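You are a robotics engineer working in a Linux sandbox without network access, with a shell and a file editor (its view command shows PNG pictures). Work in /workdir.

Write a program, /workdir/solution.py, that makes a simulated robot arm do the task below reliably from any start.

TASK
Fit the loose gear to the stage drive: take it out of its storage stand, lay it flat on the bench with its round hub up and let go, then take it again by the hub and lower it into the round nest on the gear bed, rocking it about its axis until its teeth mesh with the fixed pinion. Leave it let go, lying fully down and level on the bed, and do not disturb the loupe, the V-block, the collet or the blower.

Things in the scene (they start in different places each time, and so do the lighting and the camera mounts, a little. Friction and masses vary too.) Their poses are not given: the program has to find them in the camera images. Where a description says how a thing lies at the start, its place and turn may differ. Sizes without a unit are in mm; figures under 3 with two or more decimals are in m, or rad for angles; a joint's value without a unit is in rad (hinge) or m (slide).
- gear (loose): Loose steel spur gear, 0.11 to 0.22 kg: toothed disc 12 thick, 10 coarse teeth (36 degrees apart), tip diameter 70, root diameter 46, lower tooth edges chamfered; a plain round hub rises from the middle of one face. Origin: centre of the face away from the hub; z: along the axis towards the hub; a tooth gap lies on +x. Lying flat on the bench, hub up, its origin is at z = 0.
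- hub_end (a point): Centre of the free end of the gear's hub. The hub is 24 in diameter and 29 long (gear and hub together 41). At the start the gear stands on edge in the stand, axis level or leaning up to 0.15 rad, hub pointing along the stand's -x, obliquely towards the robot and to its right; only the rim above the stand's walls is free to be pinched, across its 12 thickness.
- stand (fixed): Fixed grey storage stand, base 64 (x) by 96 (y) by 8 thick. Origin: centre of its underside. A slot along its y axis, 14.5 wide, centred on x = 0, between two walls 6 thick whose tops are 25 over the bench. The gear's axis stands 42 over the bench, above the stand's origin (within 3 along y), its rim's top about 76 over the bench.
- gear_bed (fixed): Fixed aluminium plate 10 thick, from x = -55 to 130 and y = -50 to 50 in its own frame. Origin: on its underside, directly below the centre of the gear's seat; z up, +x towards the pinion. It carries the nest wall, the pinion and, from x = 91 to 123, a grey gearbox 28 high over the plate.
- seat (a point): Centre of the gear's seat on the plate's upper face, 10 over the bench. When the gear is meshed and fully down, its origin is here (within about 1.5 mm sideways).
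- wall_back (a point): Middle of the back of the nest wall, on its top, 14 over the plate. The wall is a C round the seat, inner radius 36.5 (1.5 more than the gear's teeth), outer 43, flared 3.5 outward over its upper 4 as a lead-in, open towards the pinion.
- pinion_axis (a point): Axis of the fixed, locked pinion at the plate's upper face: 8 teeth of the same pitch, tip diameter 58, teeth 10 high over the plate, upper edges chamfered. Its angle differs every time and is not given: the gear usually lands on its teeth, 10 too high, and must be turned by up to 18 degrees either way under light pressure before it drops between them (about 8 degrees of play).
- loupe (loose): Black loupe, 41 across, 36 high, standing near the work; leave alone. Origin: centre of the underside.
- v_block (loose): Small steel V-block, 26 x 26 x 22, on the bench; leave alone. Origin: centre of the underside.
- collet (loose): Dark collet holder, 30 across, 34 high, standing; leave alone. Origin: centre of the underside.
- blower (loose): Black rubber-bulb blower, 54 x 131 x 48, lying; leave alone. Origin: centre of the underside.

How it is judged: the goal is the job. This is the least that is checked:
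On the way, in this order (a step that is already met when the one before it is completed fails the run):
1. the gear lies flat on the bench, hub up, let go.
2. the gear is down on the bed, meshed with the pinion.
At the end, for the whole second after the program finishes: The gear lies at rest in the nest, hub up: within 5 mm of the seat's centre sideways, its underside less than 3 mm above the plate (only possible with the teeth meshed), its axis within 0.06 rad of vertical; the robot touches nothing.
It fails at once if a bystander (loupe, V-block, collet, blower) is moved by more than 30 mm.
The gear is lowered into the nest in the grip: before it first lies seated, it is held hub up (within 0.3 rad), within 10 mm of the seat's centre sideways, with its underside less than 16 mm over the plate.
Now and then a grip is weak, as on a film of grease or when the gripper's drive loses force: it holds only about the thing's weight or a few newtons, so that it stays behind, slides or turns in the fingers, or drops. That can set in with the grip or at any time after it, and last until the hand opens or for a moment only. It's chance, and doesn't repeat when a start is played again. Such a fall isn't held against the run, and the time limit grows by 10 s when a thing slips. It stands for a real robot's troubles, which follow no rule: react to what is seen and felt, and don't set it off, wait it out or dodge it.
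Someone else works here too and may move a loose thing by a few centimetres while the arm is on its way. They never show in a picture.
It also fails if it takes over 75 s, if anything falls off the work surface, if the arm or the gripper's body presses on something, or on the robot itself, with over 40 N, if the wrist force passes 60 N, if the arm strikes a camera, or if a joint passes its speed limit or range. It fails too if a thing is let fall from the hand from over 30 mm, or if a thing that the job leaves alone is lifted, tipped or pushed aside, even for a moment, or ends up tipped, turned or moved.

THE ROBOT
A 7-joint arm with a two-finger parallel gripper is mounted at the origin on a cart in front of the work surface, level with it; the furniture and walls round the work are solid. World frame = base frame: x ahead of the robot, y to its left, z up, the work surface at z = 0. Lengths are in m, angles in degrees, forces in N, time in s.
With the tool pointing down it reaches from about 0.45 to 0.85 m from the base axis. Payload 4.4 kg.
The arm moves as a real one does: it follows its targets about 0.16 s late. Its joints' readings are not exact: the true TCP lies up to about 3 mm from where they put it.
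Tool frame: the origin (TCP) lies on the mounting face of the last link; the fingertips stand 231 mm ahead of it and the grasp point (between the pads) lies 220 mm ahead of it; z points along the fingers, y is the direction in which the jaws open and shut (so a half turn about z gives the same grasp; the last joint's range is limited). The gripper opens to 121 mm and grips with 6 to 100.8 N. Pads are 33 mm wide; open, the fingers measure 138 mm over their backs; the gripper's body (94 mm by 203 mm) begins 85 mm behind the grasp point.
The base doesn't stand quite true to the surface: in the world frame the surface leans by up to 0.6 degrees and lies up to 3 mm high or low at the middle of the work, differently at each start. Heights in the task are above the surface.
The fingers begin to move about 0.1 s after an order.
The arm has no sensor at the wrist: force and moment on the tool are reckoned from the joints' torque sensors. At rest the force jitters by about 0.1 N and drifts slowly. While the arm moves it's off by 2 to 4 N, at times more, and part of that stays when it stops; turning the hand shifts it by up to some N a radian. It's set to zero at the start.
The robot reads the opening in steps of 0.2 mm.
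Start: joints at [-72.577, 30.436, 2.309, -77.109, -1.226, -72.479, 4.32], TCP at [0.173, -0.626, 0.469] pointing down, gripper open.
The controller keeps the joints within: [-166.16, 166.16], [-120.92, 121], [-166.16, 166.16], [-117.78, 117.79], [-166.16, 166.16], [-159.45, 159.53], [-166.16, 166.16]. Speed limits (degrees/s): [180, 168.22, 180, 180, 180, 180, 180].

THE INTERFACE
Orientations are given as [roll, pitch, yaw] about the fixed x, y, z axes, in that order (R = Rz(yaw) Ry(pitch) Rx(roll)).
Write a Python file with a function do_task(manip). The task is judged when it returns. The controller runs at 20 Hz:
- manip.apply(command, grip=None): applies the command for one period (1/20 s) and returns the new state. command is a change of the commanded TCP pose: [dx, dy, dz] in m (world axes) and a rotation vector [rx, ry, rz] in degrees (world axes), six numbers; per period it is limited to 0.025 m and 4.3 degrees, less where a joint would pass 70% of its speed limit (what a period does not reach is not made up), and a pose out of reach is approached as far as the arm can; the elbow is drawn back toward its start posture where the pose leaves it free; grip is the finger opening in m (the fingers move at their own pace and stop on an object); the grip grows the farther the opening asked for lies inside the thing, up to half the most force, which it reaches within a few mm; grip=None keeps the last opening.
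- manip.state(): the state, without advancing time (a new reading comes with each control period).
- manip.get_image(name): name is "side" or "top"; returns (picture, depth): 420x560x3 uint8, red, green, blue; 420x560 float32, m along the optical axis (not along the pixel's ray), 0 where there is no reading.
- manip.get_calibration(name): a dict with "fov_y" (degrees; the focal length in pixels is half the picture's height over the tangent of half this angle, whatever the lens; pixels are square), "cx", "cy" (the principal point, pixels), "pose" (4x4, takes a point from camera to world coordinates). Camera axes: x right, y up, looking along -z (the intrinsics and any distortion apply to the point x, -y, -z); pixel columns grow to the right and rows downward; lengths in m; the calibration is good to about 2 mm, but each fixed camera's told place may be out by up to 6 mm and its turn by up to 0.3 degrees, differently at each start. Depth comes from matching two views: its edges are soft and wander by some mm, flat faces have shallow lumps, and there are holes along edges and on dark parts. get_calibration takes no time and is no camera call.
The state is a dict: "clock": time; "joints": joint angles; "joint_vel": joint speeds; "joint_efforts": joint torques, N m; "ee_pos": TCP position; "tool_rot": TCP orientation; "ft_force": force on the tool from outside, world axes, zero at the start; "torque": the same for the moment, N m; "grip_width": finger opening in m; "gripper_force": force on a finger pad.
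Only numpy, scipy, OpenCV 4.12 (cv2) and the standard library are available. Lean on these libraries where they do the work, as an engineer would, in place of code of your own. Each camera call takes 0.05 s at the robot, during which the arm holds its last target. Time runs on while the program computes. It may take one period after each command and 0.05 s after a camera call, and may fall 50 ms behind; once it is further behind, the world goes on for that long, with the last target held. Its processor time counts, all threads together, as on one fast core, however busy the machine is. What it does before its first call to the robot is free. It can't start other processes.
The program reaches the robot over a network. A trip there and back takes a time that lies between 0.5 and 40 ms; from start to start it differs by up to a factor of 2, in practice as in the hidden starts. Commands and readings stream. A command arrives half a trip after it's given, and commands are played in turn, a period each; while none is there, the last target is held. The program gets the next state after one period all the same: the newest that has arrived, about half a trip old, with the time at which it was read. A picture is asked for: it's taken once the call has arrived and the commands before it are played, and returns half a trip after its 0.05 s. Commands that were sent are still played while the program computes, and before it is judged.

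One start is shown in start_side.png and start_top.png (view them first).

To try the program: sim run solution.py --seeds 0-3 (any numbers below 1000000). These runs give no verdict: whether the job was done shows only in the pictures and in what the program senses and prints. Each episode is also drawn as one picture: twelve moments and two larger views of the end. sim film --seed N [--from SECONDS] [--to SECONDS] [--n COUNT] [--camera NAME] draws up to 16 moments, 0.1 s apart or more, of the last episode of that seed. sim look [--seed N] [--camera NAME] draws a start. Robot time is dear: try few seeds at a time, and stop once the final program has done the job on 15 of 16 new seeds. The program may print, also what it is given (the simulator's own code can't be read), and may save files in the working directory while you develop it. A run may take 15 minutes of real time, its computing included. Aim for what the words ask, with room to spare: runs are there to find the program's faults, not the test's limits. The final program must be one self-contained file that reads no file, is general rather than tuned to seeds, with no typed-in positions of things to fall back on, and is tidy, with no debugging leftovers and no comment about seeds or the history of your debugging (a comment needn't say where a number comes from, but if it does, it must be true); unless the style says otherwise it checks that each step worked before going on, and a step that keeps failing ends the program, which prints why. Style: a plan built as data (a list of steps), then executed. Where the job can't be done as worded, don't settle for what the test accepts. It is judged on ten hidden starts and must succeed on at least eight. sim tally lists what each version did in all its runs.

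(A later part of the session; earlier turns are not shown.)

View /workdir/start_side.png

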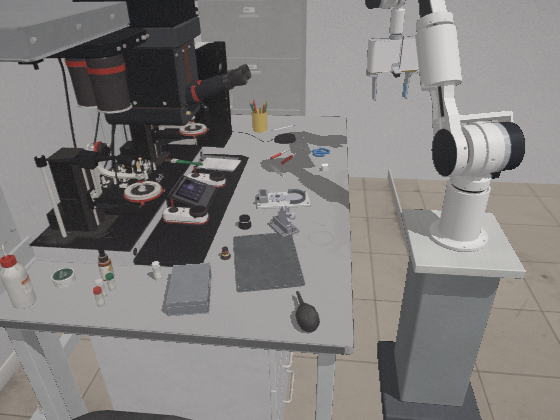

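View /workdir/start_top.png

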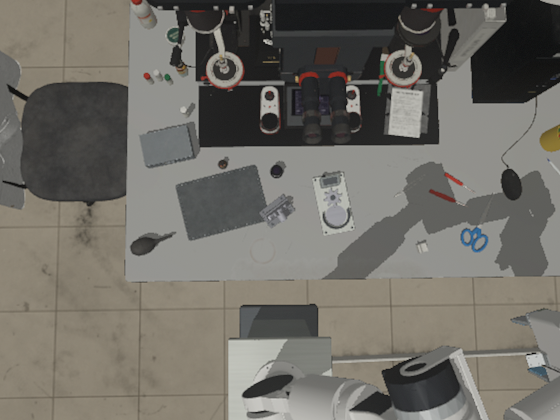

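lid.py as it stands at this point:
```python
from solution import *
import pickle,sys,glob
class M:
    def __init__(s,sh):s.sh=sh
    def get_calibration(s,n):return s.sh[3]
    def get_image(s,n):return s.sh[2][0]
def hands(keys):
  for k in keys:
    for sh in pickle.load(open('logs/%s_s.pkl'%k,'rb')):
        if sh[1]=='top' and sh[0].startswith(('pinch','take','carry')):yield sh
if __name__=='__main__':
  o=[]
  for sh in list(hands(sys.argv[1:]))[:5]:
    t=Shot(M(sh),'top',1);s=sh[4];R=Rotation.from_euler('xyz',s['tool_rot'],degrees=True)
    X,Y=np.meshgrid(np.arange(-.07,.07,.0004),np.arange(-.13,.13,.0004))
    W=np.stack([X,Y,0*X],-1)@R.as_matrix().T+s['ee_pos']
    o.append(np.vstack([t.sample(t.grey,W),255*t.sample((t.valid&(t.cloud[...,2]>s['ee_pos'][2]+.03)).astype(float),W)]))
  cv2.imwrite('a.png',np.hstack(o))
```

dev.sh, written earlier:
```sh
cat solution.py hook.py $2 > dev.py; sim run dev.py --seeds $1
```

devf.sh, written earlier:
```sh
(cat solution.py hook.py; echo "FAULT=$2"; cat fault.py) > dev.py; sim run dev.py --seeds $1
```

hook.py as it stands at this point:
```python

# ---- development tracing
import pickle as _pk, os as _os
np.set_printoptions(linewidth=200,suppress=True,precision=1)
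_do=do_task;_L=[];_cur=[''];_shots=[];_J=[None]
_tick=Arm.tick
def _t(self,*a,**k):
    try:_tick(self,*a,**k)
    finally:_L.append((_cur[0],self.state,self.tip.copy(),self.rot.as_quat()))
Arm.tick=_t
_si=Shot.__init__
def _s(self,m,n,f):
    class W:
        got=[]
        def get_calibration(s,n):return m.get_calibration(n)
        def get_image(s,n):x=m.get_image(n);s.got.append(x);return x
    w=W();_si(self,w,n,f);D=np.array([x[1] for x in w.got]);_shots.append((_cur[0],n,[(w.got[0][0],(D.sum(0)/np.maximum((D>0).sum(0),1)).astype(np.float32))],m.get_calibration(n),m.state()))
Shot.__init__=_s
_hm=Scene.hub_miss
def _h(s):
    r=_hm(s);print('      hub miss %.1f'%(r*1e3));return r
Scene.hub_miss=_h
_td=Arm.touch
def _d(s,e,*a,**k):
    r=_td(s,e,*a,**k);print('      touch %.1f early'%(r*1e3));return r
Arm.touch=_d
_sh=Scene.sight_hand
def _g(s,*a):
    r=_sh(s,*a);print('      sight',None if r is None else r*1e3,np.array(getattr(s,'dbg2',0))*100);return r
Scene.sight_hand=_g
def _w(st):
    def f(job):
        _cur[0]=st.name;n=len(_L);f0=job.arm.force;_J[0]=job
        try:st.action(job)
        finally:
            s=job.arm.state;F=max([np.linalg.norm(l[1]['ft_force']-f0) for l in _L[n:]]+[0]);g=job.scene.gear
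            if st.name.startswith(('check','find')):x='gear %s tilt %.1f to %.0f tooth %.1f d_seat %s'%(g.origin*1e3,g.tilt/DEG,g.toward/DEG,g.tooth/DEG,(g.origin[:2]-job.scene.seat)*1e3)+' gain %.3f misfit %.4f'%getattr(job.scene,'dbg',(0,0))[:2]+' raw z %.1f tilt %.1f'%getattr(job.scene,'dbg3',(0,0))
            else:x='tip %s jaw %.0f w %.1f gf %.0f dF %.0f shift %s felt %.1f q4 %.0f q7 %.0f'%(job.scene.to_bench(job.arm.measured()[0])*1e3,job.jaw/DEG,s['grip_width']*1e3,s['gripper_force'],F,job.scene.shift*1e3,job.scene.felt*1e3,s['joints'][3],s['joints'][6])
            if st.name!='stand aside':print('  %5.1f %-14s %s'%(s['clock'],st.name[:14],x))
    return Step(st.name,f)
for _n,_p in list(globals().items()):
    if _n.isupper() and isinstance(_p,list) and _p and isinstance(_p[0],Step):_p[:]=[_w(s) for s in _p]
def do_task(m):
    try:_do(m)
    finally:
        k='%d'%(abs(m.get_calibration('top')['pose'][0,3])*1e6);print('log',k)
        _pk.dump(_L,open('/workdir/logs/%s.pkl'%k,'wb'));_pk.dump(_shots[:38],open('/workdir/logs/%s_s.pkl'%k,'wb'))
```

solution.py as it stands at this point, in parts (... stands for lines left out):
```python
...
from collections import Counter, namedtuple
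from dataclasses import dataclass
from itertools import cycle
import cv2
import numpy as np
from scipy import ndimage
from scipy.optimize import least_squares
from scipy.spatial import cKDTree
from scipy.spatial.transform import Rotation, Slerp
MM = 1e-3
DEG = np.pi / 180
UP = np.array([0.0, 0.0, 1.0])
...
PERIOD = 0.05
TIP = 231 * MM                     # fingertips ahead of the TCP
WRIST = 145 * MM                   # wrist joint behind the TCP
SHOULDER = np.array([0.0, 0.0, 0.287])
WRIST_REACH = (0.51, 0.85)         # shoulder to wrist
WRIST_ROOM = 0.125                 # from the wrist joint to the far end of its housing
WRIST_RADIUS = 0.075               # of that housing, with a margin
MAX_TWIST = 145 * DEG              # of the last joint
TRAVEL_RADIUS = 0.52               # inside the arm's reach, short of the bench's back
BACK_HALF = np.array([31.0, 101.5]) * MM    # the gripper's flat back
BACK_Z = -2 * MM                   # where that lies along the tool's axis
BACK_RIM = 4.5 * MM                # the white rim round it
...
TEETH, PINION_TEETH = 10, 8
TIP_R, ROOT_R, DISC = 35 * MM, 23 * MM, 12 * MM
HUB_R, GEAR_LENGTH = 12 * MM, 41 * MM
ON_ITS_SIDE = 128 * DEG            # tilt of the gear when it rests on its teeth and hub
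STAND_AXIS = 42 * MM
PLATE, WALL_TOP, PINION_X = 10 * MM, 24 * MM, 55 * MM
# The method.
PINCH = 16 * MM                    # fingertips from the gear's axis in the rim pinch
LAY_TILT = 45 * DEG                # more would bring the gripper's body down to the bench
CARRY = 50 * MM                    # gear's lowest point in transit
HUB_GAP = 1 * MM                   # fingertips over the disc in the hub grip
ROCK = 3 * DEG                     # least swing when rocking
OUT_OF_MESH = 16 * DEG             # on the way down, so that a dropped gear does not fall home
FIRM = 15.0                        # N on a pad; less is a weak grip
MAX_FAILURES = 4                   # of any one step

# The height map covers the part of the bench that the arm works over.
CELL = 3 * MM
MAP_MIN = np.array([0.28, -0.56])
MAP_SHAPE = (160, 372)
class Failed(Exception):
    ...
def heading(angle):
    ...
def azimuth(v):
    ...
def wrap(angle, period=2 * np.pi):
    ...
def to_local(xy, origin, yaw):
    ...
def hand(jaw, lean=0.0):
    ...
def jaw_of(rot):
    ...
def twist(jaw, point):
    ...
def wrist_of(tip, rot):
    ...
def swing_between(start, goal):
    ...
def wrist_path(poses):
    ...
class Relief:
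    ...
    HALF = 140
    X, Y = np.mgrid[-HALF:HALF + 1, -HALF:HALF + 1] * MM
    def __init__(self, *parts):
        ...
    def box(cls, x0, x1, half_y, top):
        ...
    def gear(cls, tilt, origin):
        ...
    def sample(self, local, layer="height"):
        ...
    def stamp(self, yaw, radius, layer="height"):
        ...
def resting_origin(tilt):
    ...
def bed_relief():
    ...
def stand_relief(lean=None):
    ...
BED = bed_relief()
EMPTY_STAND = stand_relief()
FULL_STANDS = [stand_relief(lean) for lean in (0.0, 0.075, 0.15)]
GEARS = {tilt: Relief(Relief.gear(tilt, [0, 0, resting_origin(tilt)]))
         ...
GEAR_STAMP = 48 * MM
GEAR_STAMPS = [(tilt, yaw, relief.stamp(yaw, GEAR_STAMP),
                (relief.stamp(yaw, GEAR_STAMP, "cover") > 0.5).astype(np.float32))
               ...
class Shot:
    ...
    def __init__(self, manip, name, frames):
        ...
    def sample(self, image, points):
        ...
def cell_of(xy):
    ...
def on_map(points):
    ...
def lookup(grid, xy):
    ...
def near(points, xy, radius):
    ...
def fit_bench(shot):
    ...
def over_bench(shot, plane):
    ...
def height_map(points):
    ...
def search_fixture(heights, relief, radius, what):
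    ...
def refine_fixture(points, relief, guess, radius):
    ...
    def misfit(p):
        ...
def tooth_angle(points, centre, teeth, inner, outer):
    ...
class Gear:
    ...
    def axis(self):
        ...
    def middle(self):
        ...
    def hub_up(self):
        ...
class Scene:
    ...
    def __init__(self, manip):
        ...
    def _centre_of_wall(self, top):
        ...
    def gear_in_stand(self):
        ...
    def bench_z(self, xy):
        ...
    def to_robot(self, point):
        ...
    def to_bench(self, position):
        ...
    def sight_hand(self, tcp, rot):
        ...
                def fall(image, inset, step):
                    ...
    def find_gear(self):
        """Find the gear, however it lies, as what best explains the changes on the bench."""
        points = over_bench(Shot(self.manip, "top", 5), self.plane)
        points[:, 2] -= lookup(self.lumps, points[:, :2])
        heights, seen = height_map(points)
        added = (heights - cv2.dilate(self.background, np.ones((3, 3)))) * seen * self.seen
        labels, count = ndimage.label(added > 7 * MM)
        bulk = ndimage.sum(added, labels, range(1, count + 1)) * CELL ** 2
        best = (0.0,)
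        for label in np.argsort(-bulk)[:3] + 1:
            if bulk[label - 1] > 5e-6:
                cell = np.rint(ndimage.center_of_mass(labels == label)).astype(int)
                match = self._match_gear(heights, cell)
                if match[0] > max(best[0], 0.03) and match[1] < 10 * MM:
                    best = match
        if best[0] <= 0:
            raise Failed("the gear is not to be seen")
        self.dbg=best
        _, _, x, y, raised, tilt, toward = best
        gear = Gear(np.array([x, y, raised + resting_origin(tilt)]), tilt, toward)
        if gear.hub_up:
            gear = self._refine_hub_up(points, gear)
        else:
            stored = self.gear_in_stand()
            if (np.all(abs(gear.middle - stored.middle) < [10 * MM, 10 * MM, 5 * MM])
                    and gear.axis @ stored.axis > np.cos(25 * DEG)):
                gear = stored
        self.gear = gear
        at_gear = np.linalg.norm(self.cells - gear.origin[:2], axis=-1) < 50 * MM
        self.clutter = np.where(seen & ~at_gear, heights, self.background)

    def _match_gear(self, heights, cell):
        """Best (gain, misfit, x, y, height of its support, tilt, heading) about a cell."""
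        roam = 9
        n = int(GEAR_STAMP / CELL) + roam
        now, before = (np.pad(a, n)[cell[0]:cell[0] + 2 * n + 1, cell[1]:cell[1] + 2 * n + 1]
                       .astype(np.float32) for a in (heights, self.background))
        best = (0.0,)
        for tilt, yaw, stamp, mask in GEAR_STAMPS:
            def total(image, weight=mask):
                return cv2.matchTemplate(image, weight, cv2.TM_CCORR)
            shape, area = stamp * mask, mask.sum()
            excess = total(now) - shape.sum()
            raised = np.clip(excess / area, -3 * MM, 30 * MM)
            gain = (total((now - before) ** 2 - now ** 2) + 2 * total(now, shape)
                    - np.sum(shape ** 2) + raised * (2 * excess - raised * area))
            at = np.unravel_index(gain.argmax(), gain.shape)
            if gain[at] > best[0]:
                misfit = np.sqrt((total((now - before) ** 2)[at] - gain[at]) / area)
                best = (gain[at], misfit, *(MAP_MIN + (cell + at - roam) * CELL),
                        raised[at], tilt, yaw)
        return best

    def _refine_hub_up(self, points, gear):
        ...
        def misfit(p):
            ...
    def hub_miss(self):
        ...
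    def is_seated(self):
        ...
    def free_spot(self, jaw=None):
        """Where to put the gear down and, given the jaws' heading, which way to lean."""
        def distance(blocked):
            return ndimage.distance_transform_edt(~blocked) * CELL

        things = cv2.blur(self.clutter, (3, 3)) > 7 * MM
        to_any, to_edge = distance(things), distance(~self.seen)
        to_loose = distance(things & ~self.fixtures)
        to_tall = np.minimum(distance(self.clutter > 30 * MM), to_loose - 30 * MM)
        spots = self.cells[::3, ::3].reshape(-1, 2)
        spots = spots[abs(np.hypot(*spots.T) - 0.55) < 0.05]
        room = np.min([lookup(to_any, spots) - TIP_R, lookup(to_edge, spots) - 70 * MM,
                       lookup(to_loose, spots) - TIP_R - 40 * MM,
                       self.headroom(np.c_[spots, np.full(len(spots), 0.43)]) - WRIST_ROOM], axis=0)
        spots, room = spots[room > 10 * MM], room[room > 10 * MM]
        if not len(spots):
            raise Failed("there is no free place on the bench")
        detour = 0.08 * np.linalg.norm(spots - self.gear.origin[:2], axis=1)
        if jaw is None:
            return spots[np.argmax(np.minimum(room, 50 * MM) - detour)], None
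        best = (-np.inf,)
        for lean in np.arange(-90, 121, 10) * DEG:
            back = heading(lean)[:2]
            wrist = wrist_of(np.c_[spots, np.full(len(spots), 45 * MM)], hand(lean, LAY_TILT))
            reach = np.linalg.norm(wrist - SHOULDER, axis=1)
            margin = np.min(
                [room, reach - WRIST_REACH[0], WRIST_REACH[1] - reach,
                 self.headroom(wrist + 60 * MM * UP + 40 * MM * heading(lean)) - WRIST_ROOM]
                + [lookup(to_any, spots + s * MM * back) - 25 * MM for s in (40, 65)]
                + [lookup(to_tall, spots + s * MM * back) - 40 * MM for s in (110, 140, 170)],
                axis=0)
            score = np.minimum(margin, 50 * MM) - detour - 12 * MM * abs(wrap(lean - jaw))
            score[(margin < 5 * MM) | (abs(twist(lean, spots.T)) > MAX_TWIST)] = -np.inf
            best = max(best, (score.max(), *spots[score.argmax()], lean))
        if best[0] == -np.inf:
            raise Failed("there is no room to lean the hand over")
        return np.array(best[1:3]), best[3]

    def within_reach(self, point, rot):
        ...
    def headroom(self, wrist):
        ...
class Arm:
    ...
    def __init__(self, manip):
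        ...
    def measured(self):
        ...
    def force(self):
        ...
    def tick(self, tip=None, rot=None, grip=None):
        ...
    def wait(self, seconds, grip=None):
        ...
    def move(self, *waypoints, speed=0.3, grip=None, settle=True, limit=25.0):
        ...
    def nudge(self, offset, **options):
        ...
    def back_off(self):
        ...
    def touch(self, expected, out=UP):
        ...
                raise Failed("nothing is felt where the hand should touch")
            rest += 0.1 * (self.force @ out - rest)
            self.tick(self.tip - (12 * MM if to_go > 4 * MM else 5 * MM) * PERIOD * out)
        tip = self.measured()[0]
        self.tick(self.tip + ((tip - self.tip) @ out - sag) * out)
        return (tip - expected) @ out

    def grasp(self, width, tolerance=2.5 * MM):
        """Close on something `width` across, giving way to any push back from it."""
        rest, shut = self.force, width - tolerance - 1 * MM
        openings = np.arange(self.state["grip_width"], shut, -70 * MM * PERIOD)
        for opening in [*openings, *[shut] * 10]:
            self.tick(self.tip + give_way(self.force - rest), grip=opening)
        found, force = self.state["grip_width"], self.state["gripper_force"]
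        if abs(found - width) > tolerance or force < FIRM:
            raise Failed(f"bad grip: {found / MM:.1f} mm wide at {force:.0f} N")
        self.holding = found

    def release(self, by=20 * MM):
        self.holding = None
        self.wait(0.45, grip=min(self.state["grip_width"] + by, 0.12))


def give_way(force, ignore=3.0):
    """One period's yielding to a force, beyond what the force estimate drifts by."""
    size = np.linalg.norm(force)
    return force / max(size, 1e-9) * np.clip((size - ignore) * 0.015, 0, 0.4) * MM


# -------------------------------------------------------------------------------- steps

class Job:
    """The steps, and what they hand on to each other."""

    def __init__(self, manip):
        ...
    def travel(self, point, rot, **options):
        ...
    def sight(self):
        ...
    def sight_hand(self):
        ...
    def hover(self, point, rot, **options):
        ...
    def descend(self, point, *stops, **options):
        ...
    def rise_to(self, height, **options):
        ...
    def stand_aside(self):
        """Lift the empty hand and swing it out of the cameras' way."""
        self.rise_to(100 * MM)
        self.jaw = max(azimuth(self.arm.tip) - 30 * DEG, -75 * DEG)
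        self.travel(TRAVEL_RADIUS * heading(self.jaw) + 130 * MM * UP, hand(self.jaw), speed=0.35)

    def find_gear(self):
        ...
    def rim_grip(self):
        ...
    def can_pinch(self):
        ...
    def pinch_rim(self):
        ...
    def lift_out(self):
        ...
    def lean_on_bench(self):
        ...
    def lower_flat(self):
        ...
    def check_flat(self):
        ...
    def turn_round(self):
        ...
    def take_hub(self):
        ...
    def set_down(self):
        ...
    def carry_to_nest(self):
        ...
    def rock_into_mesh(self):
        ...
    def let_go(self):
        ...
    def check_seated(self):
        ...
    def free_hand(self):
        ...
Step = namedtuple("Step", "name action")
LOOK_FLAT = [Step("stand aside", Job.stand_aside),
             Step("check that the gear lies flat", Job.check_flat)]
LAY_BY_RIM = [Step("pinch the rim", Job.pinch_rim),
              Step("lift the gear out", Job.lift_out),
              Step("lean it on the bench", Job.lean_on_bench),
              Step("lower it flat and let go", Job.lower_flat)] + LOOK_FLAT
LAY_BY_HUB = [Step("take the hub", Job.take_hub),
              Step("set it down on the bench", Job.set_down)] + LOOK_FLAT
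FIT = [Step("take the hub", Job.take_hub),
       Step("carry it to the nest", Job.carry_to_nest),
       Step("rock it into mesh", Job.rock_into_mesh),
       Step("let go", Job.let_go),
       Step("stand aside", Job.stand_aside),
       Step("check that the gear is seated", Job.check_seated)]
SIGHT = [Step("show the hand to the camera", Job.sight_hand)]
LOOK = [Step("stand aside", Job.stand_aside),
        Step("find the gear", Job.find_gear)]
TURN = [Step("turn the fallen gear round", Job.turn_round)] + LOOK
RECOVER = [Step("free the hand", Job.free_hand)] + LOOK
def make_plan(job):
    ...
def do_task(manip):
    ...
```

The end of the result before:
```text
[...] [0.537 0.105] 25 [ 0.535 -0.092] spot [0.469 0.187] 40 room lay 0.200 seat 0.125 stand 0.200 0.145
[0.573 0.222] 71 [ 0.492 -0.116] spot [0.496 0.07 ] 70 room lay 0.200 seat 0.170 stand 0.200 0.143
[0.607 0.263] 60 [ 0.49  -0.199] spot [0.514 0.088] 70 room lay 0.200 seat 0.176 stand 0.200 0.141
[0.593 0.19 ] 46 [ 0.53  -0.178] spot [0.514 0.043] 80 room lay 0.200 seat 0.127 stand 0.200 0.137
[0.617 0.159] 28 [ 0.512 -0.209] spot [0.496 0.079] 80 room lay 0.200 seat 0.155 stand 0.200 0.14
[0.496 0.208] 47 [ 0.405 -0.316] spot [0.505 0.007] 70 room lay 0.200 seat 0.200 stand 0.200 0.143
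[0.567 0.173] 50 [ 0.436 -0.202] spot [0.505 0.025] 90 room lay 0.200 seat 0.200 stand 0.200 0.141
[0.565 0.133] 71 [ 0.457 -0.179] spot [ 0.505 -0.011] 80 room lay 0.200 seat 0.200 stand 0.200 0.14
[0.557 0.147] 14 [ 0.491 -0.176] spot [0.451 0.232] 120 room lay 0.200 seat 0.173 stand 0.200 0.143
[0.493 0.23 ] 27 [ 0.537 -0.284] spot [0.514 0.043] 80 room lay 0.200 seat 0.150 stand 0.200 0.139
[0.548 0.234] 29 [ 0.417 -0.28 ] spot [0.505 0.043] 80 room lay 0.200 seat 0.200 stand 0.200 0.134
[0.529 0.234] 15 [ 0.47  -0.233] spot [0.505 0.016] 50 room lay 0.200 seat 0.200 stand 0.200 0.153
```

```bash
cd /workdir; sed -i "s/print('      sight'.*;return r/(r is None) and print('      sight None');return r/; s/print('      touch %.1f early'%(r\*1e3));/(abs(r)>.003) and print('      touch %.1f early'%(r*1e3));/" hook.py; sh devf.sh 12-14 "('lean it',1,6,.002)"; sh devf.sh 10 "('lean it',9,6,.002)"
```

```text
seed 12: ran (70.07 s, 1.23 s of it while the program computed)
  peaks (forces smoothed over 0.04 s; joint_speed as a share of its limit): {'wrist_N': 12.87, 'joint_speed': 0.48}
  printed:
        3.5 show the hand  tip [519.9   4.8 115.9] jaw 0 w 50.0 gf 0 dF 5 shift [-0.5 -5.   5.2] felt 0.0 q4 -107 q7 95
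        7.8 pinch the rim  tip [586.2 207.   58.7] jaw 35 w 12.0 gf 5 dF 5 shift [-0.6 -5.3  5.2] felt 0.0 q4 -95 q7 80
    7.8 s, 'pinch the rim' failed: bad grip: 12.0 mm wide at 5 N
        8.2 free the hand  tip [586.4 207.1  58.7] jaw 35 w 32.0 gf 0 dF 1 shift [-0.6 -5.3  5.2] felt 0.0 q4 -94 q7 80
       10.2 find the gear  gear [592.  208.   37.6] tilt 108.0 to 210 tooth 0.0 d_seat [101.1 375. ] gain 0.174 misfit 0.0068 raw z 0.0 tilt 0.0
       15.1 pinch the rim  tip [582.4 201.5  52.8] jaw 30 w 44.0 gf 3 dF 16 shift [-0.6 -5.3  5.2] felt 0.0 q4 -112 q7 72
    15.1 s, 'pinch the rim' failed: the hand has met something on its way
       15.6 free the hand  tip [585.5 202.9  54.6] jaw 30 w 63.9 gf 2 dF 8 shift [-0.6 -5.3  5.2] felt 0.0 q4 -112 q7 71
       17.6 find the gear  gear [589.  205.   35.4] tilt 90.0 to 210 tooth 0.0 d_seat [ 98.1 372. ] gain 0.162 misfit 0.0066 raw z 0.0 tilt 0.0
       23.6 pinch the rim  tip [585.1 203.   52. ] jaw 30 w 12.4 gf 49 dF 10 shift [-0.6 -5.3  5.2] felt 0.0 q4 -94 q7 82
       24.8 lift the gear  tip [584.1 201.9  87.3] jaw 30 w 11.8 gf 49 dF 6 shift [-0.6 -5.3  5.2] felt 0.0 q4 -93 q7 82
    FAULT at 24.8
       25.4 lean it on the tip [555.1 145.5  91.3] jaw 70 w 9.4 gf 0 dF 3 shift [-0.6 -5.3  5.2] felt 0.0 q4 -88 q7 75
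    25.4 s, 'lean it on the bench' failed: the gear has slipped out of the fingers
       25.9 free the hand  tip [540.6 118.8  91.8] jaw 70 w 29.3 gf 0 dF 5 shift [-0.6 -5.3  5.2] felt 0.0 q4 -87 q7 71
       28.3 find the gear  gear [478.  148.   32.7] tilt 128.0 to 30 tooth 0.0 d_seat [-12.9 315. ] gain 0.373 misfit 0.0065 raw z 0.0 tilt 0.0
       37.0 pinch the rim  tip [490.3 154.4  43.2] jaw -150 w 11.7 gf 50 dF 8 shift [-0.6 -5.3  5.2] felt 0.0 q4 -76 q7 -91
       38.4 lift the gear  tip [491.  155.2  87.5] jaw -150 w 11.7 gf 50 dF 9 shift [-0.6 -5.3  5.2] felt 0.0 q4 -74 q7 -92
          touch -4.3 early
       44.5 lean it on the tip [496.4  78.7  35.8] jaw 100 w 11.7 gf 50 dF 8 shift [-0.6 -5.3  5.2] felt 0.0 q4 -105 q7 43
       47.2 lower it flat  tip [490.5 115.   69. ] jaw 100 w 96.1 gf 0 dF 9 shift [-0.6 -5.3  5.2] felt 0.0 q4 -103 q7 46
       50.6 check that the gear [488.2  80.    0. ] tilt 0.0 to 0 tooth 10.3 d_seat [ -2.7 247. ] gain 0.106 misfit 0.0033 raw z -0.9 tilt 2.2
          hub miss 1.4
       57.1 take the hub   tip [488.7  80.1  58.4] jaw 9 w 23.5 gf 49 dF 11 shift [-0.3 -5.9  5.2] felt 1.2 q4 -110 q7 83
       59.9 carry it to th tip [ 490.8 -167.2   58.3] jaw -37 w 23.5 gf 49 dF 6 shift [ 0.3 -5.5  5.2] felt 1.2 q4 -105 q7 97
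       65.8 rock it into m tip [ 490.9 -166.8   22.9] jaw -37 w 23.3 gf 49 dF 13 shift [ 0.3 -5.5  5.2] felt 1.2 q4 -108 q7 86
       66.2 let go         tip [ 491.1 -167.9   22.7] jaw -37 w 43.2 gf 0 dF 8 shift [ 0.3 -5.5  5.2] felt 1.2 q4 -109 q7 84
       68.2 check that the gear [ 488.8 -170.2    8.6] tilt 1.0 to 38 tooth -17.3 d_seat [-2.2 -3.1] gain 0.109 misfit 0.0032 raw z 8.6 tilt 1.0
    68.2 s: the gear is seated and meshed.
    log 398720
seed 13: ran (53.98 s, 0.78 s of it while the program computed)
  peaks (forces smoothed over 0.04 s; joint_speed as a share of its limit): {'wrist_N': 12.74, 'joint_speed': 0.45}
  printed:
        3.5 show the hand  tip [523.  -16.7 121.1] jaw -2 w 50.0 gf 0 dF 5 shift [-3.9 -3.4 -0.4] felt 0.0 q4 -107 q7 95
        8.0 pinch the rim  tip [580.8 227.5  58.3] jaw 32 w 11.7 gf 50 dF 4 shift [-3.4 -3.  -0.4] felt 0.0 q4 -94 q7 85
        9.2 lift the gear  tip [580.7 227.4  87.2] jaw 32 w 11.7 gf 50 dF 3 shift [-3.4 -3.  -0.4] felt 0.0 q4 -93 q7 84
    FAULT at 9.15
        9.8 lean it on the tip [550.5 169.7  91.2] jaw 70 w 8.6 gf 0 dF 4 shift [-3.4 -3.  -0.4] felt 0.0 q4 -88 q7 77
    9.8 s, 'lean it on the bench' failed: the gear has slipped out of the fingers
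       10.2 free the hand  tip [534.3 140.1  91.7] jaw 70 w 28.6 gf 0 dF 2 shift [-3.4 -3.  -0.4] felt 0.0 q4 -87 q7 73
       12.6 find the gear  gear [502. 178.  32.] tilt 128.0 to 30 tooth 0.0 d_seat [-20.1 395. ] gain 0.352 misfit 0.0051 raw z 0.0 tilt 0.0
       20.8 pinch the rim  tip [514.5 185.1  41.9] jaw -150 w 11.7 gf 50 dF 12 shift [-3.4 -3.  -0.4] felt 0.0 q4 -69 q7 -89
       22.2 lift the gear  tip [515.  185.4  86.7] jaw -150 w 11.7 gf 50 dF 8 shift [-3.4 -3.  -0.4] felt 0.0 q4 -68 q7 -90
       27.8 lean it on the tip [478.4 159.6  37.8] jaw 110 w 11.7 gf 50 dF 15 shift [-3.4 -3.  -0.4] felt 0.0 q4 -105 q7 43
       30.5 lower it flat  tip [466.6 194.   70.2] jaw 110 w 96.1 gf 0 dF 9 shift [-3.4 -3.  -0.4] felt 0.0 q4 -103 q7 46
       33.3 check that the gear [470.9 161.1   0. ] tilt 0.0 to 0 tooth 14.9 d_seat [-51.2 378.1] gain 0.125 misfit 0.0037 raw z 0.3 tilt 3.2
          hub miss 2.6
       40.0 take the hub   tip [471.5 161.   57.7] jaw 19 w 23.3 gf 50 dF 12 shift [-3.5 -3.6 -0.4] felt 0.3 q4 -110 q7 84
       43.4 carry it to th tip [ 522.  -217.3   58.3] jaw -24 w 23.1 gf 50 dF 6 shift [-3.8 -4.3 -0.4] felt 0.3 q4 -99 q7 85
       49.6 rock it into m tip [ 522.1 -217.6   21.7] jaw -24 w 23.1 gf 50 dF 10 shift [-3.8 -4.3 -0.4] felt 0.3 q4 -103 q7 77
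       50.0 let go         tip [ 522.3 -217.1   21.2] jaw -24 w 43.1 gf 0 dF 5 shift [-3.8 -4.3 -0.4] felt 0.3 q4 -103 q7 77
       52.1 check that the gear [ 521.6 -218.6    8.3] tilt 1.7 to -171 tooth -13.2 d_seat [-0.5 -1.6] gain 0.101 misfit 0.0030 raw z 8.3 tilt 1.7
    52.1 s: the gear is seated and meshed.
    log 434985
seed 14: ran (72.8 s, 1.06 s of it while the program computed)
  peaks (forces smoothed over 0.04 s; joint_speed as a share of its limit): {'wrist_N': 12.05, 'joint_speed': 0.47}
  printed:
        3.5 show the hand  tip [518.4  10.6 120.7] jaw 0 w 50.0 gf 0 dF 4 shift [ 1.1 -8.2  0.1] felt 0.0 q4 -107 q7 95
        7.5 pinch the rim  tip [579.9 114.8  58.3] jaw 5 w 11.8 gf 22 dF 3 shift [ 1.7 -8.1  0.1] felt 0.0 q4 -99 q7 99
        8.7 lift the gear  tip [579.4 114.7  87.6] jaw 5 w 11.7 gf 22 dF 3 shift [ 1.7 -8.1  0.1] felt 0.0 q4 -97 q7 99
    FAULT at 8.7167
        9.4 lean it on the tip [555.  114.   91.4] jaw 80 w 8.8 gf 0 dF 3 shift [ 1.7 -8.1  0.1] felt 0.0 q4 -92 q7 91
    9.4 s, 'lean it on the bench' failed: the gear has slipped out of the fingers
        9.8 free the hand  tip [543.1 114.5  91.7] jaw 80 w 28.8 gf 0 dF 2 shift [ 1.7 -8.1  0.1] felt 0.0 q4 -90 q7 86
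       12.0 find the gear  gear [577.  115.   38.4] tilt 108.0 to 180 tooth 0.0 d_seat [122.9 281.5] gain 0.250 misfit 0.0087 raw z 0.0 tilt 0.0
       26.0 turn the falle tip [468.8 187.   16.3] jaw -19 w 63.9 gf 0 dF 6 shift [ 1.7 -8.8  0.1] felt 0.0 q4 -114 q7 -98
    26.0 s, 'turn the fallen gear round' failed: the gear has slipped out of the fingers
       26.5 free the hand  tip [469.1 187.1  15.5] jaw -19 w 83.8 gf 0 dF 1 shift [ 1.7 -8.8  0.1] felt 0.0 q4 -113 q7 -98
       30.9 find the gear  gear [469. 166.  32.] tilt 128.0 to 15 tooth 0.0 d_seat [ 14.9 332.5] gain 0.372 misfit 0.0041 raw z 0.0 tilt 0.0
       39.3 pinch the rim  tip [482.9 169.5  41.6] jaw -165 w 11.8 gf 49 dF 5 shift [ 1.7 -8.8  0.1] felt 0.0 q4 -75 q7 -81
       40.6 lift the gear  tip [483.5 169.8  87.1] jaw -165 w 11.8 gf 49 dF 8 shift [ 1.7 -8.8  0.1] felt 0.0 q4 -74 q7 -81
          touch -3.9 early
       46.4 lean it on the tip [478.4 150.5  36.2] jaw 110 w 11.8 gf 50 dF 8 shift [ 1.7 -8.8  0.1] felt 0.0 q4 -106 q7 42
       49.2 lower it flat  tip [466.4 185.5  69.4] jaw 110 w 96.1 gf 0 dF 9 shift [ 1.7 -8.8  0.1] felt 0.0 q4 -104 q7 44
       52.0 check that the gear [474.7 148.6   0. ] tilt 0.0 to 0 tooth -15.1 d_seat [ 20.6 315.1] gain 0.112 misfit 0.0035 raw z -0.7 tilt 2.5
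          hub miss 2.1
       58.7 take the hub   tip [475.2 148.5  58.1] jaw 17 w 23.5 gf 49 dF 14 shift [ 2.2 -7.9  0.1] felt 0.2 q4 -110 q7 83
       61.8 carry it to th tip [ 454.  -166.9   58.3] jaw -27 w 23.5 gf 49 dF 4 shift [ 0.5 -8.4  0.1] felt 0.2 q4 -109 q7 83
       68.5 rock it into m tip [ 453.6 -166.3   22.2] jaw -27 w 23.5 gf 49 dF 10 shift [ 0.5 -8.4  0.1] felt 0.2 q4 -112 q7 69
       68.9 let go         tip [ 454.2 -167.5   22. ] jaw -27 w 43.4 gf 0 dF 8 shift [ 0.5 -8.4  0.1] felt 0.2 q4 -111 q7 71
       70.9 check that the gear [ 452.4 -169.4    8.3] tilt 1.1 to -124 tooth -10.0 d_seat [-1.8 -2.9] gain 0.100 misfit 0.0032 raw z 8.3 tilt 1.1
    70.9 s: the gear is seated and meshed.
    log 396739
seed 12 drawn, picture: /workdir/pics/film_29_12.png
seed 13 drawn, picture: /workdir/pics/film_29_13.png
seed 14 drawn, picture: /workdir/pics/film_29_14.png
3 run
seed 10: ran (53.63 s, 0.79 s of it while the program computed)
  peaks (forces smoothed over 0.04 s; joint_speed as a share of its limit): {'wrist_N': 13.27, 'joint_speed': 0.49}
  printed:
        3.5 show the hand  tip [520.2  -7.2 118.1] jaw -1 w 50.0 gf 0 dF 3 shift [-0.8 -2.7  3. ] felt 0.0 q4 -107 q7 95
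        7.6 pinch the rim  tip [557.  146.5  58.7] jaw 15 w 11.5 gf 50 dF 5 shift [-0.6 -2.5  3. ] felt 0.0 q4 -101 q7 94
        8.8 lift the gear  tip [557.1 146.5  88.1] jaw 15 w 11.5 gf 50 dF 3 shift [-0.6 -2.5  3. ] felt 0.0 q4 -99 q7 93
    FAULT at 9.1917
        9.8 lean it on the tip [509.6 185.8  92.1] jaw 120 w 8.5 gf 0 dF 4 shift [-0.6 -2.5  3. ] felt 0.0 q4 -99 q7 79
    9.8 s, 'lean it on the bench' failed: the gear has slipped out of the fingers
       10.3 free the hand  tip [498.2 193.4  92.1] jaw 120 w 28.4 gf 0 dF 2 shift [-0.6 -2.5  3. ] felt 0.0 q4 -100 q7 75
       12.5 find the gear  gear [445. 103.  32.] tilt 128.0 to 30 tooth 0.0 d_seat [-46.4 278.8] gain 0.365 misfit 0.0053 raw z 0.0 tilt 0.0
       21.1 pinch the rim  tip [457.4 110.5  41.6] jaw -150 w 11.7 gf 50 dF 5 shift [-0.6 -2.5  3. ] felt 0.0 q4 -85 q7 -93
       22.5 lift the gear  tip [457.9 110.6  88.1] jaw -150 w 11.7 gf 50 dF 4 shift [-0.6 -2.5  3. ] felt 0.0 q4 -83 q7 -94
       28.1 lean it on the tip [451.5 231.9  37.7] jaw 120 w 11.7 gf 50 dF 9 shift [-0.6 -2.5  3. ] felt 0.0 q4 -105 q7 42
       30.8 lower it flat  tip [433.7 264.1  70.4] jaw 120 w 96.1 gf 0 dF 7 shift [-0.6 -2.5  3. ] felt 0.0 q4 -103 q7 44
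       33.6 check that the gear [443.  231.6   0. ] tilt 0.0 to 0 tooth -7.6 d_seat [-48.4 407.5] gain 0.127 misfit 0.0059 raw z 1.0 tilt 3.5
          hub miss 4.5
       40.8 take the hub   tip [443.6 231.6  58.6] jaw 28 w 23.3 gf 50 dF 14 shift [-0.6 -3.1  3. ] felt -1.5 q4 -109 q7 84
       44.3 carry it to th tip [ 491.1 -176.2   58.6] jaw -30 w 23.3 gf 50 dF 5 shift [-0.9 -4.1  3. ] felt -1.5 q4 -105 q7 90
       49.3 rock it into m tip [ 491.7 -175.7   25.1] jaw -30 w 23.3 gf 50 dF 11 shift [-0.9 -4.1  3. ] felt -1.5 q4 -108 q7 81
       49.8 let go         tip [ 491.3 -176.5   24.7] jaw -30 w 43.2 gf 0 dF 10 shift [-0.9 -4.1  3. ] felt -1.5 q4 -108 q7 81
       51.8 check that the gear [ 489.4 -178.3    9. ] tilt 0.6 to 120 tooth -15.0 d_seat [-2.  -2.5] gain 0.112 misfit 0.0029 raw z 9.0 tilt 0.6
    51.8 s: the gear is seated and meshed.
    log 425360
seed 10 drawn, picture: /workdir/pics/film_30_10.png
1 run
```

```bash
cd /workdir; cat > look.py <<'E'
from lid import *
o=[]
for a in sys.argv[1:]:
    k,i,x,y=a.split(',');S=pickle.load(open('logs/%s_s.pkl'%k,'rb'))
    F=[sh for sh in S if sh[1]=='top' and sh[0].startswith(('find','check'))];t=Shot(M(F[int(i)]),'top',1)
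    X,Y=np.meshgrid(float(x)-np.arange(-.1,.1,.0005),float(y)-np.arange(-.1,.1,.0005),indexing='ij');W=np.dstack([X,Y,0*X+.03])
    h=t.sample(t.cloud[...,2],W);h-=np.median(h)
    o.append(np.vstack([cv2.cvtColor(t.sample(t.grey,W).astype(np.uint8),cv2.COLOR_GRAY2BGR),cv2.applyColorMap(np.clip(h/.085*255,0,255).astype(np.uint8),cv2.COLORMAP_TURBO)]))
cv2.imwrite('a.png',np.hstack(o))
E
python3 look.py 398720,0,.586,.207 396739,0,.577,.115 396739,1,.469,.166 425360,1,.443,.232; sim film --seed 10 --from 27.5 --to 33 --n 8 --camera side
```

View /workdir/a.png

View /workdir/pics/film_30_10.png

```text
picture: /workdir/pics/part_1_10.png
```

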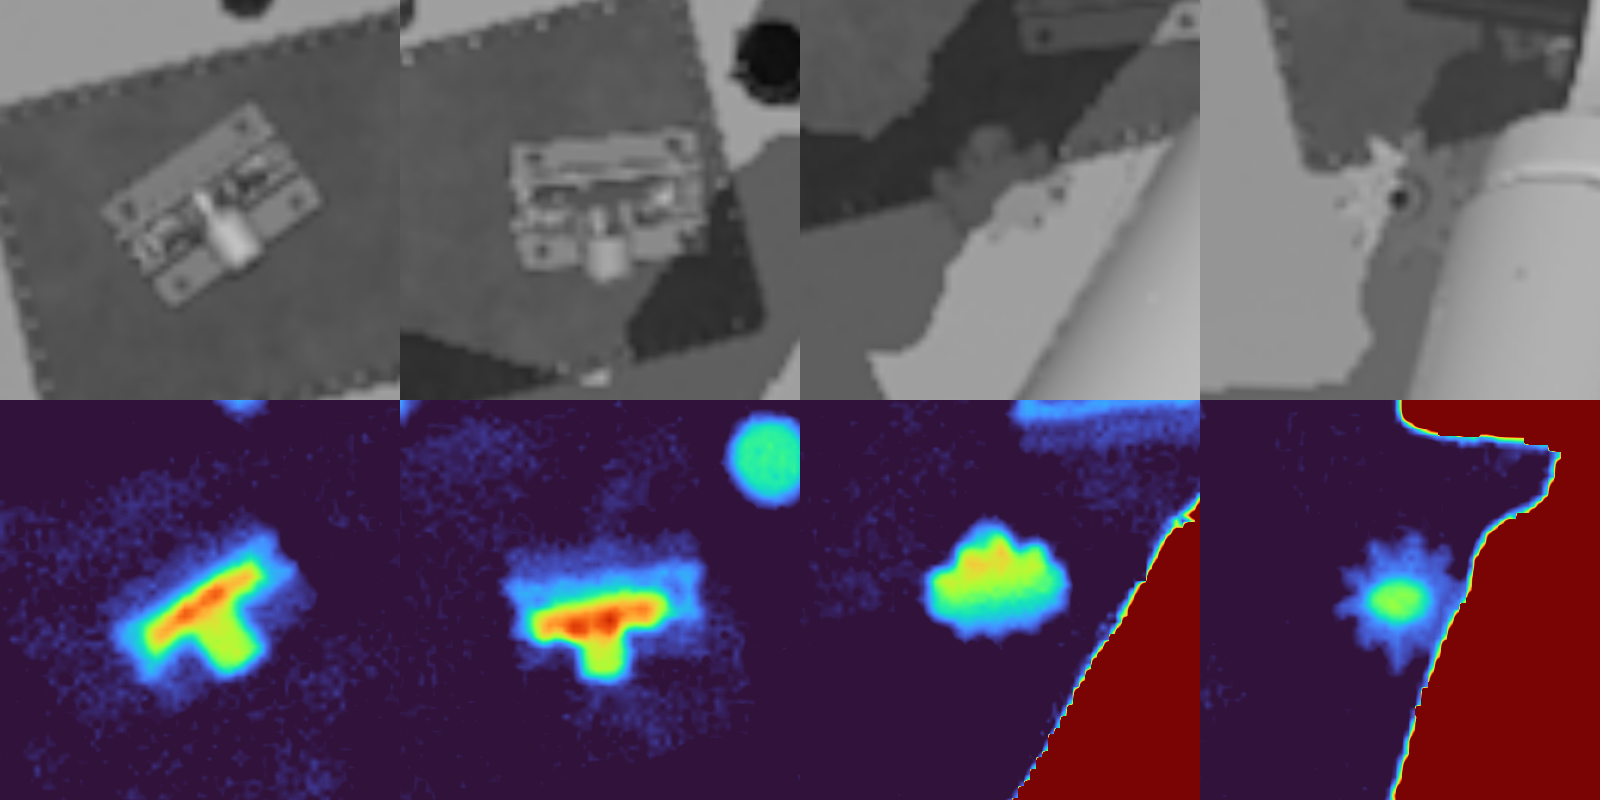

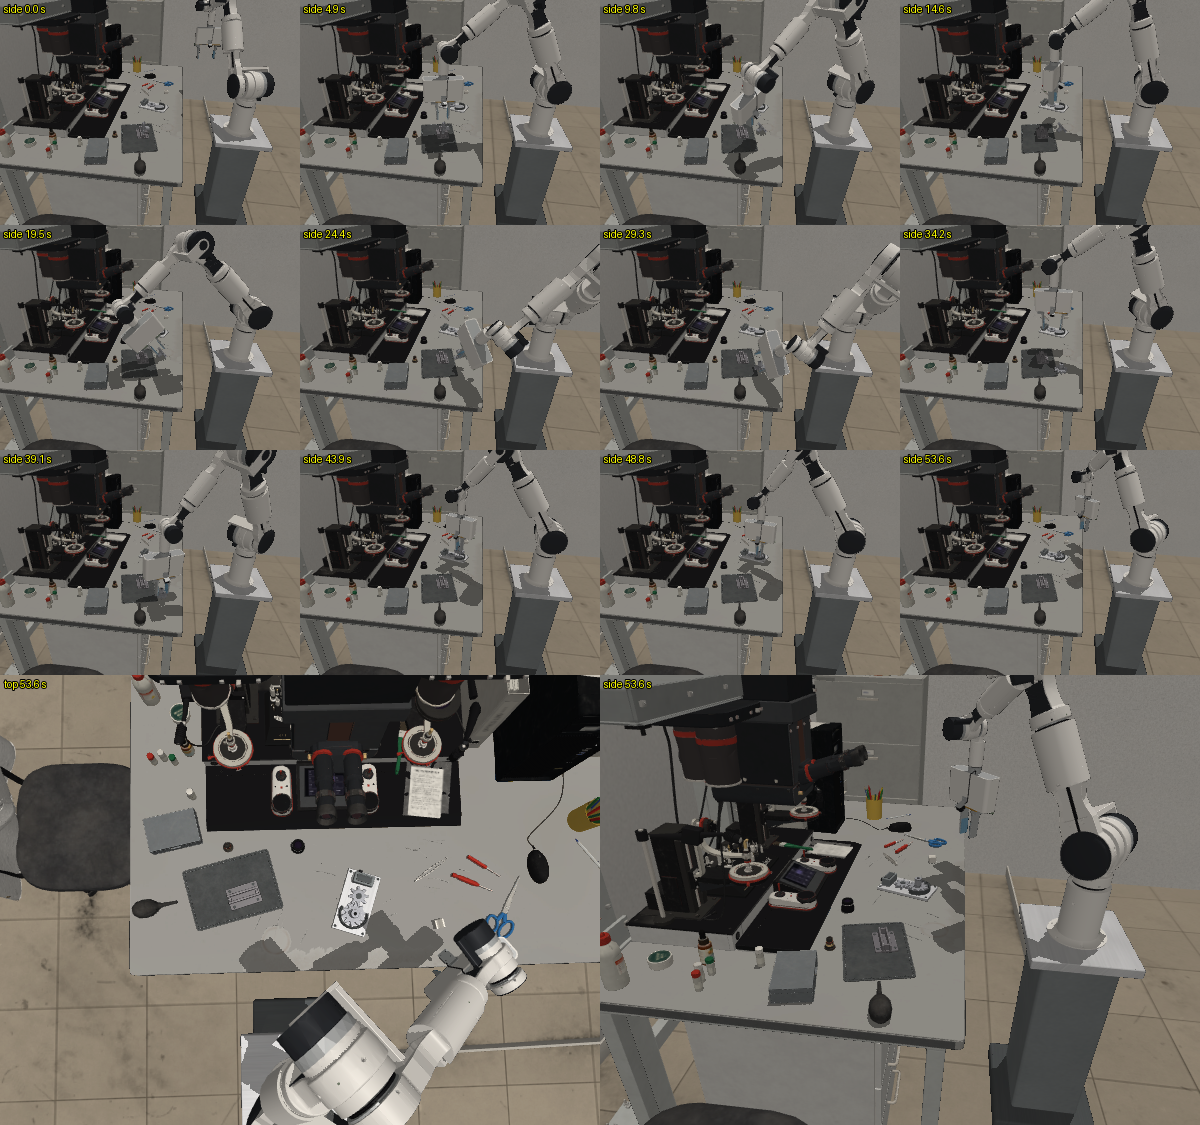

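```bash
cd /workdir; python3 - <<'E'
s=open('solution.py').read()
def rep(a,b):
    global s
    assert s.count(a)==1,a
    s=s.replace(a,b)
def between(a,b,new):
    global s
    i=s.index(a);j=s.index(b,i);s=s[:i]+new+s[j:]
between("        if gear.hub_up:\n            gear = self._refine","    def _match_gear",'''        distance = np.linalg.norm(self.cells - gear.middle[:2], axis=-1)
        if np.mean((self.seen & ~seen)[distance < 40 * MM]) > 0.04:
            raise Failed("the gear is partly hidden")
        if gear.hub_up:
            gear = self._refine_hub_up(points, gear)
        elif self._slot_misfit(points) < 4 * MM:
            gear = self.gear_in_stand()
        self.gear = gear
        self.clutter = np.where(seen & (distance > 50 * MM), heights, self.background)

    def _slot_misfit(self, points):
        """Mean distance in height from a stand with the gear down in its slot."""
        points = near(points, self.stand[:2], 38 * MM)
        local = to_local(points[:, :2], self.stand[:2], self.stand[2])
        if not len(points):
            return np.inf
        return min(np.mean(abs(points[:, 2] - relief.sample(local))) for relief in FULL_STANDS)

''')
rep('''        self.jaw = max(azimuth(self.arm.tip) - 30 * DEG, -75 * DEG)
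''','''        here = azimuth(self.arm.tip)
        self.jaw = max(here - 40 * DEG, -78 * DEG) if here > -55 * DEG else here + 85 * DEG
''')
rep("np.arange(-90, 121, 10)","np.arange(-90, 111, 10)")
rep("FIRM = 15.0 ","FIRM = 35.0 ")
between("    def grasp(self","    def release",'''    def grasp(self, width, tolerance=2.5 * MM):
        """Close on something `width` across, giving way to any push back from it.

        A grip that feels weak is let go and taken anew.
        """
        shut = width - tolerance - 1 * MM
        for _ in range(3):
            rest = self.force
            openings = np.arange(self.state["grip_width"], shut, -70 * MM * PERIOD)
            for opening in [*openings, *[shut] * 10]:
                self.tick(self.tip + give_way(self.force - rest), grip=opening)
            found, force = self.state["grip_width"], self.state["gripper_force"]
            if abs(found - width) > tolerance:
                raise Failed(f"the fingers have closed to {found / MM:.1f} mm")
            if force > FIRM:
                self.holding = found
                return
            print(f"{self.state['clock']:.1f} s: weak grip ({force:.0f} N), gripping anew")
            self.release()
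        raise Failed("the grip stays weak")

''')
open('solution.py','w').write(s)
E
cat > replay.py <<'E'
from lid import *
np.set_printoptions(linewidth=200,suppress=True,precision=3)
class M2:
    def __init__(s,d):s.d=d
    def get_calibration(s,n):return s.d[n][3]
    def get_image(s,n):return s.d[n][2][0]
for fn in sorted(glob.glob('logs/*_s.pkl')):
    S=pickle.load(open(fn,'rb'));m=M2({'top':S[0],'side':S[1]});sc=Scene(m)
    print(fn,'start %.1f'%(1e3*sc._slot_misfit(over_bench(Shot(m,'top',1),sc.plane))))
    for sh in S:
        if sh[0].startswith('find') and sh[1]=='top':
            m.d['top']=sh
            try:sc.find_gear();g=sc.gear;r=(g.origin,round(g.tilt/DEG),g.in_stand)
            except Failed as e:r=e
            print('    slot %.1f'%(1e3*sc._slot_misfit(over_bench(Shot(m,'top',1),sc.plane))),r)
E
python3 replay.py
```

```text
logs/396739_s.pkl start 5.5
    slot 11.1 (array([0.577, 0.115, 0.038]), 108, False)
    slot 19.1 (array([0.469, 0.166, 0.032]), 128, False)
logs/398720_s.pkl start 3.9
    slot 4.0 (array([0.592, 0.208, 0.038]), 108, False)
    slot 4.1 (array([0.589, 0.205, 0.035]), 90, False)
    slot 18.4 (array([0.478, 0.148, 0.033]), 128, False)
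logs/398906_s.pkl start 4.4
    slot 19.0 (array([ 0.419, -0.279,  0.009]), 2, False)
logs/403532_s.pkl start 4.1
logs/406950_s.pkl start 4.1
    slot 18.9 (array([ 0.536, -0.285,  0.008]), 1, False)
logs/410193_s.pkl start 3.7
    slot 3.2 (array([0.534, 0.236, 0.042]), 90, True)
    slot 18.1 (array([0.418, 0.196, 0.032]), 128, False)
logs/410489_s.pkl start 3.4
logs/414446_s.pkl start 3.5
    slot 3.8 (array([0.597, 0.195, 0.042]), 90, True)
logs/420971_s.pkl start 5.5
    slot 19.3 (array([0.507, 0.005, 0.   ]), 0, False)
    slot 19.8 (array([ 0.407, -0.317,  0.008]), 1, False)
logs/421614_s.pkl start 3.7
logs/425360_s.pkl start 3.3
    slot 18.4 (array([0.445, 0.103, 0.032]), 128, False)
logs/434985_s.pkl start 4.1
    slot 18.6 (array([0.502, 0.178, 0.032]), 128, False)
logs/436844_s.pkl start 4.7
```

```bash
cd /workdir; sed -i 's/self._slot_misfit(points) < 4 \* MM/self._slot_misfit(points) < 7.5 * MM/' solution.py
cat > f2.py <<'E'
_c0=Job.carry_to_nest;_k=[0]
def _c(job):
    _k[0]+=1
    if _k[0]==1:
        job.tooth+=PH*DEG;s=job.scene.seat.copy();job.scene.seat=s+np.array(OFF)*MM
        try:_c0(job)
        finally:job.scene.seat=s
    else:_c0(job)
FIT[1]=_w(Step(FIT[1].name,_c))
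if ABORT:
    _r0=Job.rock_into_mesh
    def _r(job):
        if _k[0]==1:
            job.arm.touch(job.scene.to_robot(np.r_[job.scene.seat,.033]));job.lowered=True;raise Failed('induced')
        _r0(job)
    FIT[2]=_w(Step(FIT[2].name,_r))
E
r(){ (echo "$2"; cat f2.py) > f3.py; sh dev.sh $1 f3.py | grep -v -e 'pinch the' -e 'lift the' -e 'show the' -e 'lower it' -e 'lean it' -e drawn; }
r 15 "PH=-17;OFF=(0,0);ABORT=0"; r 16 "PH=11;OFF=(-3,3);ABORT=0"; r 17 "PH=0;OFF=(0,0);ABORT=1"; sh devf.sh 18 "('carry it',10,1,.0012)" | tail -22
```

```text
seed 15: ran (43.48 s, 0.64 s of it while the program computed)
  peaks (forces smoothed over 0.04 s; joint_speed as a share of its limit): {'wrist_N': 11.27, 'joint_speed': 0.47}
  printed:
       19.9 check that the gear [505.4  23.1   0. ] tilt 0.0 to 0 tooth 1.6 d_seat [-44.3 225.3] gain 0.105 misfit 0.0033 raw z -1.2 tilt 2.7
          hub miss 5.2
       26.7 take the hub   tip [505.9  22.8  58.2] jaw 3 w 23.5 gf 49 dF 10 shift [-0.3 -4.8  2.9] felt 0.8 q4 -109 q7 86
          sight None
       29.4 carry it to th tip [ 549.4 -202.5   58.2] jaw -34 w 23.5 gf 49 dF 4 shift [-0.3 -4.8  2.9] felt 0.8 q4 -96 q7 99
       38.8 rock it into m tip [ 549.6 -202.6   22.6] jaw -34 w 23.3 gf 50 dF 14 shift [-0.3 -4.8  2.9] felt 0.8 q4 -100 q7 85
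       39.3 let go         tip [ 549.8 -201.5   22. ] jaw -34 w 43.2 gf 0 dF 10 shift [-0.3 -4.8  2.9] felt 0.8 q4 -100 q7 83
       41.6 check that the gear [ 549.2 -201.5    8.2] tilt 2.1 to -10 tooth -5.3 d_seat [-0.4  0.7] gain 0.100 misfit 0.0032 raw z 8.2 tilt 2.1
    41.6 s: the gear is seated and meshed.
    log 404346
1 run
seed 16: ran (53.35 s, 0.57 s of it while the program computed)
  peaks (forces smoothed over 0.04 s; joint_speed as a share of its limit): {'wrist_N': 16.77, 'joint_speed': 0.34}
  printed:
       19.7 check that the gear [504.5  77.8   0. ] tilt 0.0 to 0 tooth 14.2 d_seat [-59.7 318.5] gain 0.112 misfit 0.0033 raw z -0.4 tilt 5.4
          hub miss 2.1
       26.7 take the hub   tip [505.1  77.6  59. ] jaw 9 w 23.1 gf 50 dF 11 shift [3.  1.7 1.2] felt 0.8 q4 -108 q7 89
       29.7 carry it to th tip [ 560.9 -238.    58.7] jaw -35 w 23.1 gf 50 dF 4 shift [2.2 0.6 1.2] felt 0.8 q4 -92 q7 100
       47.7 rock it into m tip [ 562.6 -237.7   29.3] jaw -35 w 23.1 gf 50 dF 18 shift [2.2 0.6 1.2] felt 0.8 q4 -96 q7 88
    47.7 s, 'rock it into mesh' failed: the teeth do not mesh
          touch 17.4 early
       49.2 free the hand  tip [ 560.2 -237.5   28.9] jaw -35 w 43.1 gf 0 dF 12 shift [2.2 0.6 1.2] felt 0.8 q4 -96 q7 90
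       51.5 find the gear  gear [ 563.9 -239.8    8.9] tilt 1.8 to 87 tooth -4.1 d_seat [-0.3  0.9] gain 0.107 misfit 0.0034 raw z 8.9 tilt 1.8
    51.5 s: the gear is seated and meshed.
    log 402859
1 run
seed 17: ran (69.75 s, 0.81 s of it while the program computed)
  peaks (forces smoothed over 0.04 s; joint_speed as a share of its limit): {'wrist_N': 23.77, 'joint_speed': 0.45}
  printed:
       19.0 check that the gear [475.6 178.6   0. ] tilt 0.0 to 0 tooth -1.0 d_seat [-65.8 395.7] gain 0.110 misfit 0.0030 raw z -0.9 tilt 1.4
          hub miss 1.7
       26.1 take the hub   tip [476.2 178.5  58.1] jaw 21 w 23.1 gf 50 dF 11 shift [ 4.9 -5.1  4.8] felt 0.5 q4 -110 q7 90
       29.6 carry it to th tip [ 541.2 -217.4   58.7] jaw -22 w 23.1 gf 50 dF 4 shift [ 3.8 -4.7  4.8] felt 0.5 q4 -97 q7 87
       32.8 rock it into m tip [ 542.6 -216.8   32. ] jaw -22 w 23.1 gf 50 dF 7 shift [ 3.8 -4.7  4.8] felt 0.5 q4 -99 q7 90
    32.8 s, 'rock it into mesh' failed: induced
          touch 20.6 early
       34.4 free the hand  tip [ 540.2 -218.3   32.4] jaw -22 w 43.1 gf 0 dF 6 shift [ 3.8 -4.7  4.8] felt 0.5 q4 -99 q7 91
       36.6 find the gear  gear [ 539.7 -218.    11.6] tilt 13.9 to -168 tooth -12.9 d_seat [-1.7 -1. ] gain 0.138 misfit 0.0043 raw z 11.6 tilt 13.9
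       44.2 take the hub   tip [ 534.3 -220.1   58.3] jaw 12 w 25.0 gf 48 dF 11 shift [ 4.2 -3.9  4.8] felt 0.5 q4 -100 q7 58
       46.1 carry it to th tip [ 541.2 -217.5   58.7] jaw -18 w 25.0 gf 48 dF 2 shift [ 4.3 -4.6  4.8] felt 0.5 q4 -97 q7 85
       64.1 rock it into m tip [ 541.  -214.3   26.5] jaw -18 w 23.5 gf 49 dF 26 shift [ 4.3 -4.6  4.8] felt 0.5 q4 -100 q7 87
    64.1 s, 'rock it into mesh' failed: the teeth do not mesh
          touch 14.7 early
       65.6 free the hand  tip [ 538.3 -213.4   26.3] jaw -18 w 43.4 gf 0 dF 11 shift [ 4.3 -4.6  4.8] felt 0.5 q4 -100 q7 89
       67.9 find the gear  gear [ 542.2 -216.5    7.6] tilt 2.4 to -63 tooth 0.4 d_seat [0.7 0.6] gain 0.092 misfit 0.0033 raw z 7.6 tilt 2.4
    67.9 s: the gear is seated and meshed.
    log 420930
1 run
seed 18: ran (38.93 s, 0.57 s of it while the program computed)
  peaks (forces smoothed over 0.04 s; joint_speed as a share of its limit): {'wrist_N': 9.52, 'joint_speed': 0.41}
  printed:
        3.5 show the hand  tip [522.7 -11.4 111.6] jaw -2 w 50.0 gf 0 dF 3 shift [-3.4 -6.1  9.2] felt 0.0 q4 -107 q7 95
        7.7 pinch the rim  tip [589.7  86.   58.5] jaw 43 w 11.7 gf 50 dF 5 shift [-3.3 -6.8  9.2] felt 0.0 q4 -99 q7 60
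        8.9 lift the gear  tip [589.6  86.1  87.8] jaw 43 w 11.7 gf 50 dF 3 shift [-3.3 -6.8  9.2] felt 0.0 q4 -97 q7 59
       13.4 lean it on the tip [505.1 -29.4  38.5] jaw 70 w 11.7 gf 50 dF 10 shift [-3.3 -6.8  9.2] felt 0.0 q4 -97 q7 59
       16.2 lower it flat  tip [518.    5.3  70.7] jaw 70 w 96.1 gf 0 dF 8 shift [-3.3 -6.8  9.2] felt 0.0 q4 -92 q7 57
       19.4 check that the gear [506.2 -30.6   0. ] tilt 0.0 to 0 tooth 15.7 d_seat [-28.2 156.7] gain 0.094 misfit 0.0029 raw z -1.9 tilt 1.9
          hub miss 2.9
       26.8 take the hub   tip [506.7 -30.7  58.4] jaw -3 w 23.1 gf 50 dF 8 shift [-3.7 -6.8  9.2] felt -1.3 q4 -110 q7 87
    FAULT at 27.225
       29.0 carry it to th tip [ 534.3 -187.4   58.5] jaw -5 w 23.1 gf 50 dF 5 shift [-3.6 -6.7  9.2] felt -1.3 q4 -101 q7 75
       34.3 rock it into m tip [ 535.4 -188.3   23.9] jaw -5 w 23.1 gf 50 dF 12 shift [-3.6 -6.7  9.2] felt -1.3 q4 -103 q7 60
       34.8 let go         tip [ 534.  -187.2   23.2] jaw -5 w 43.1 gf 0 dF 4 shift [-3.6 -6.7  9.2] felt -1.3 q4 -103 q7 61
       37.1 check that the gear [ 534.7 -188.1    8.2] tilt 2.7 to -160 tooth -5.5 d_seat [ 0.2 -0.8] gain 0.100 misfit 0.0027 raw z 8.2 tilt 2.7
    37.1 s: the gear is seated and meshed.
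    log 386260
seed 18 drawn, picture: /workdir/pics/film_34_18.png
1 run
```

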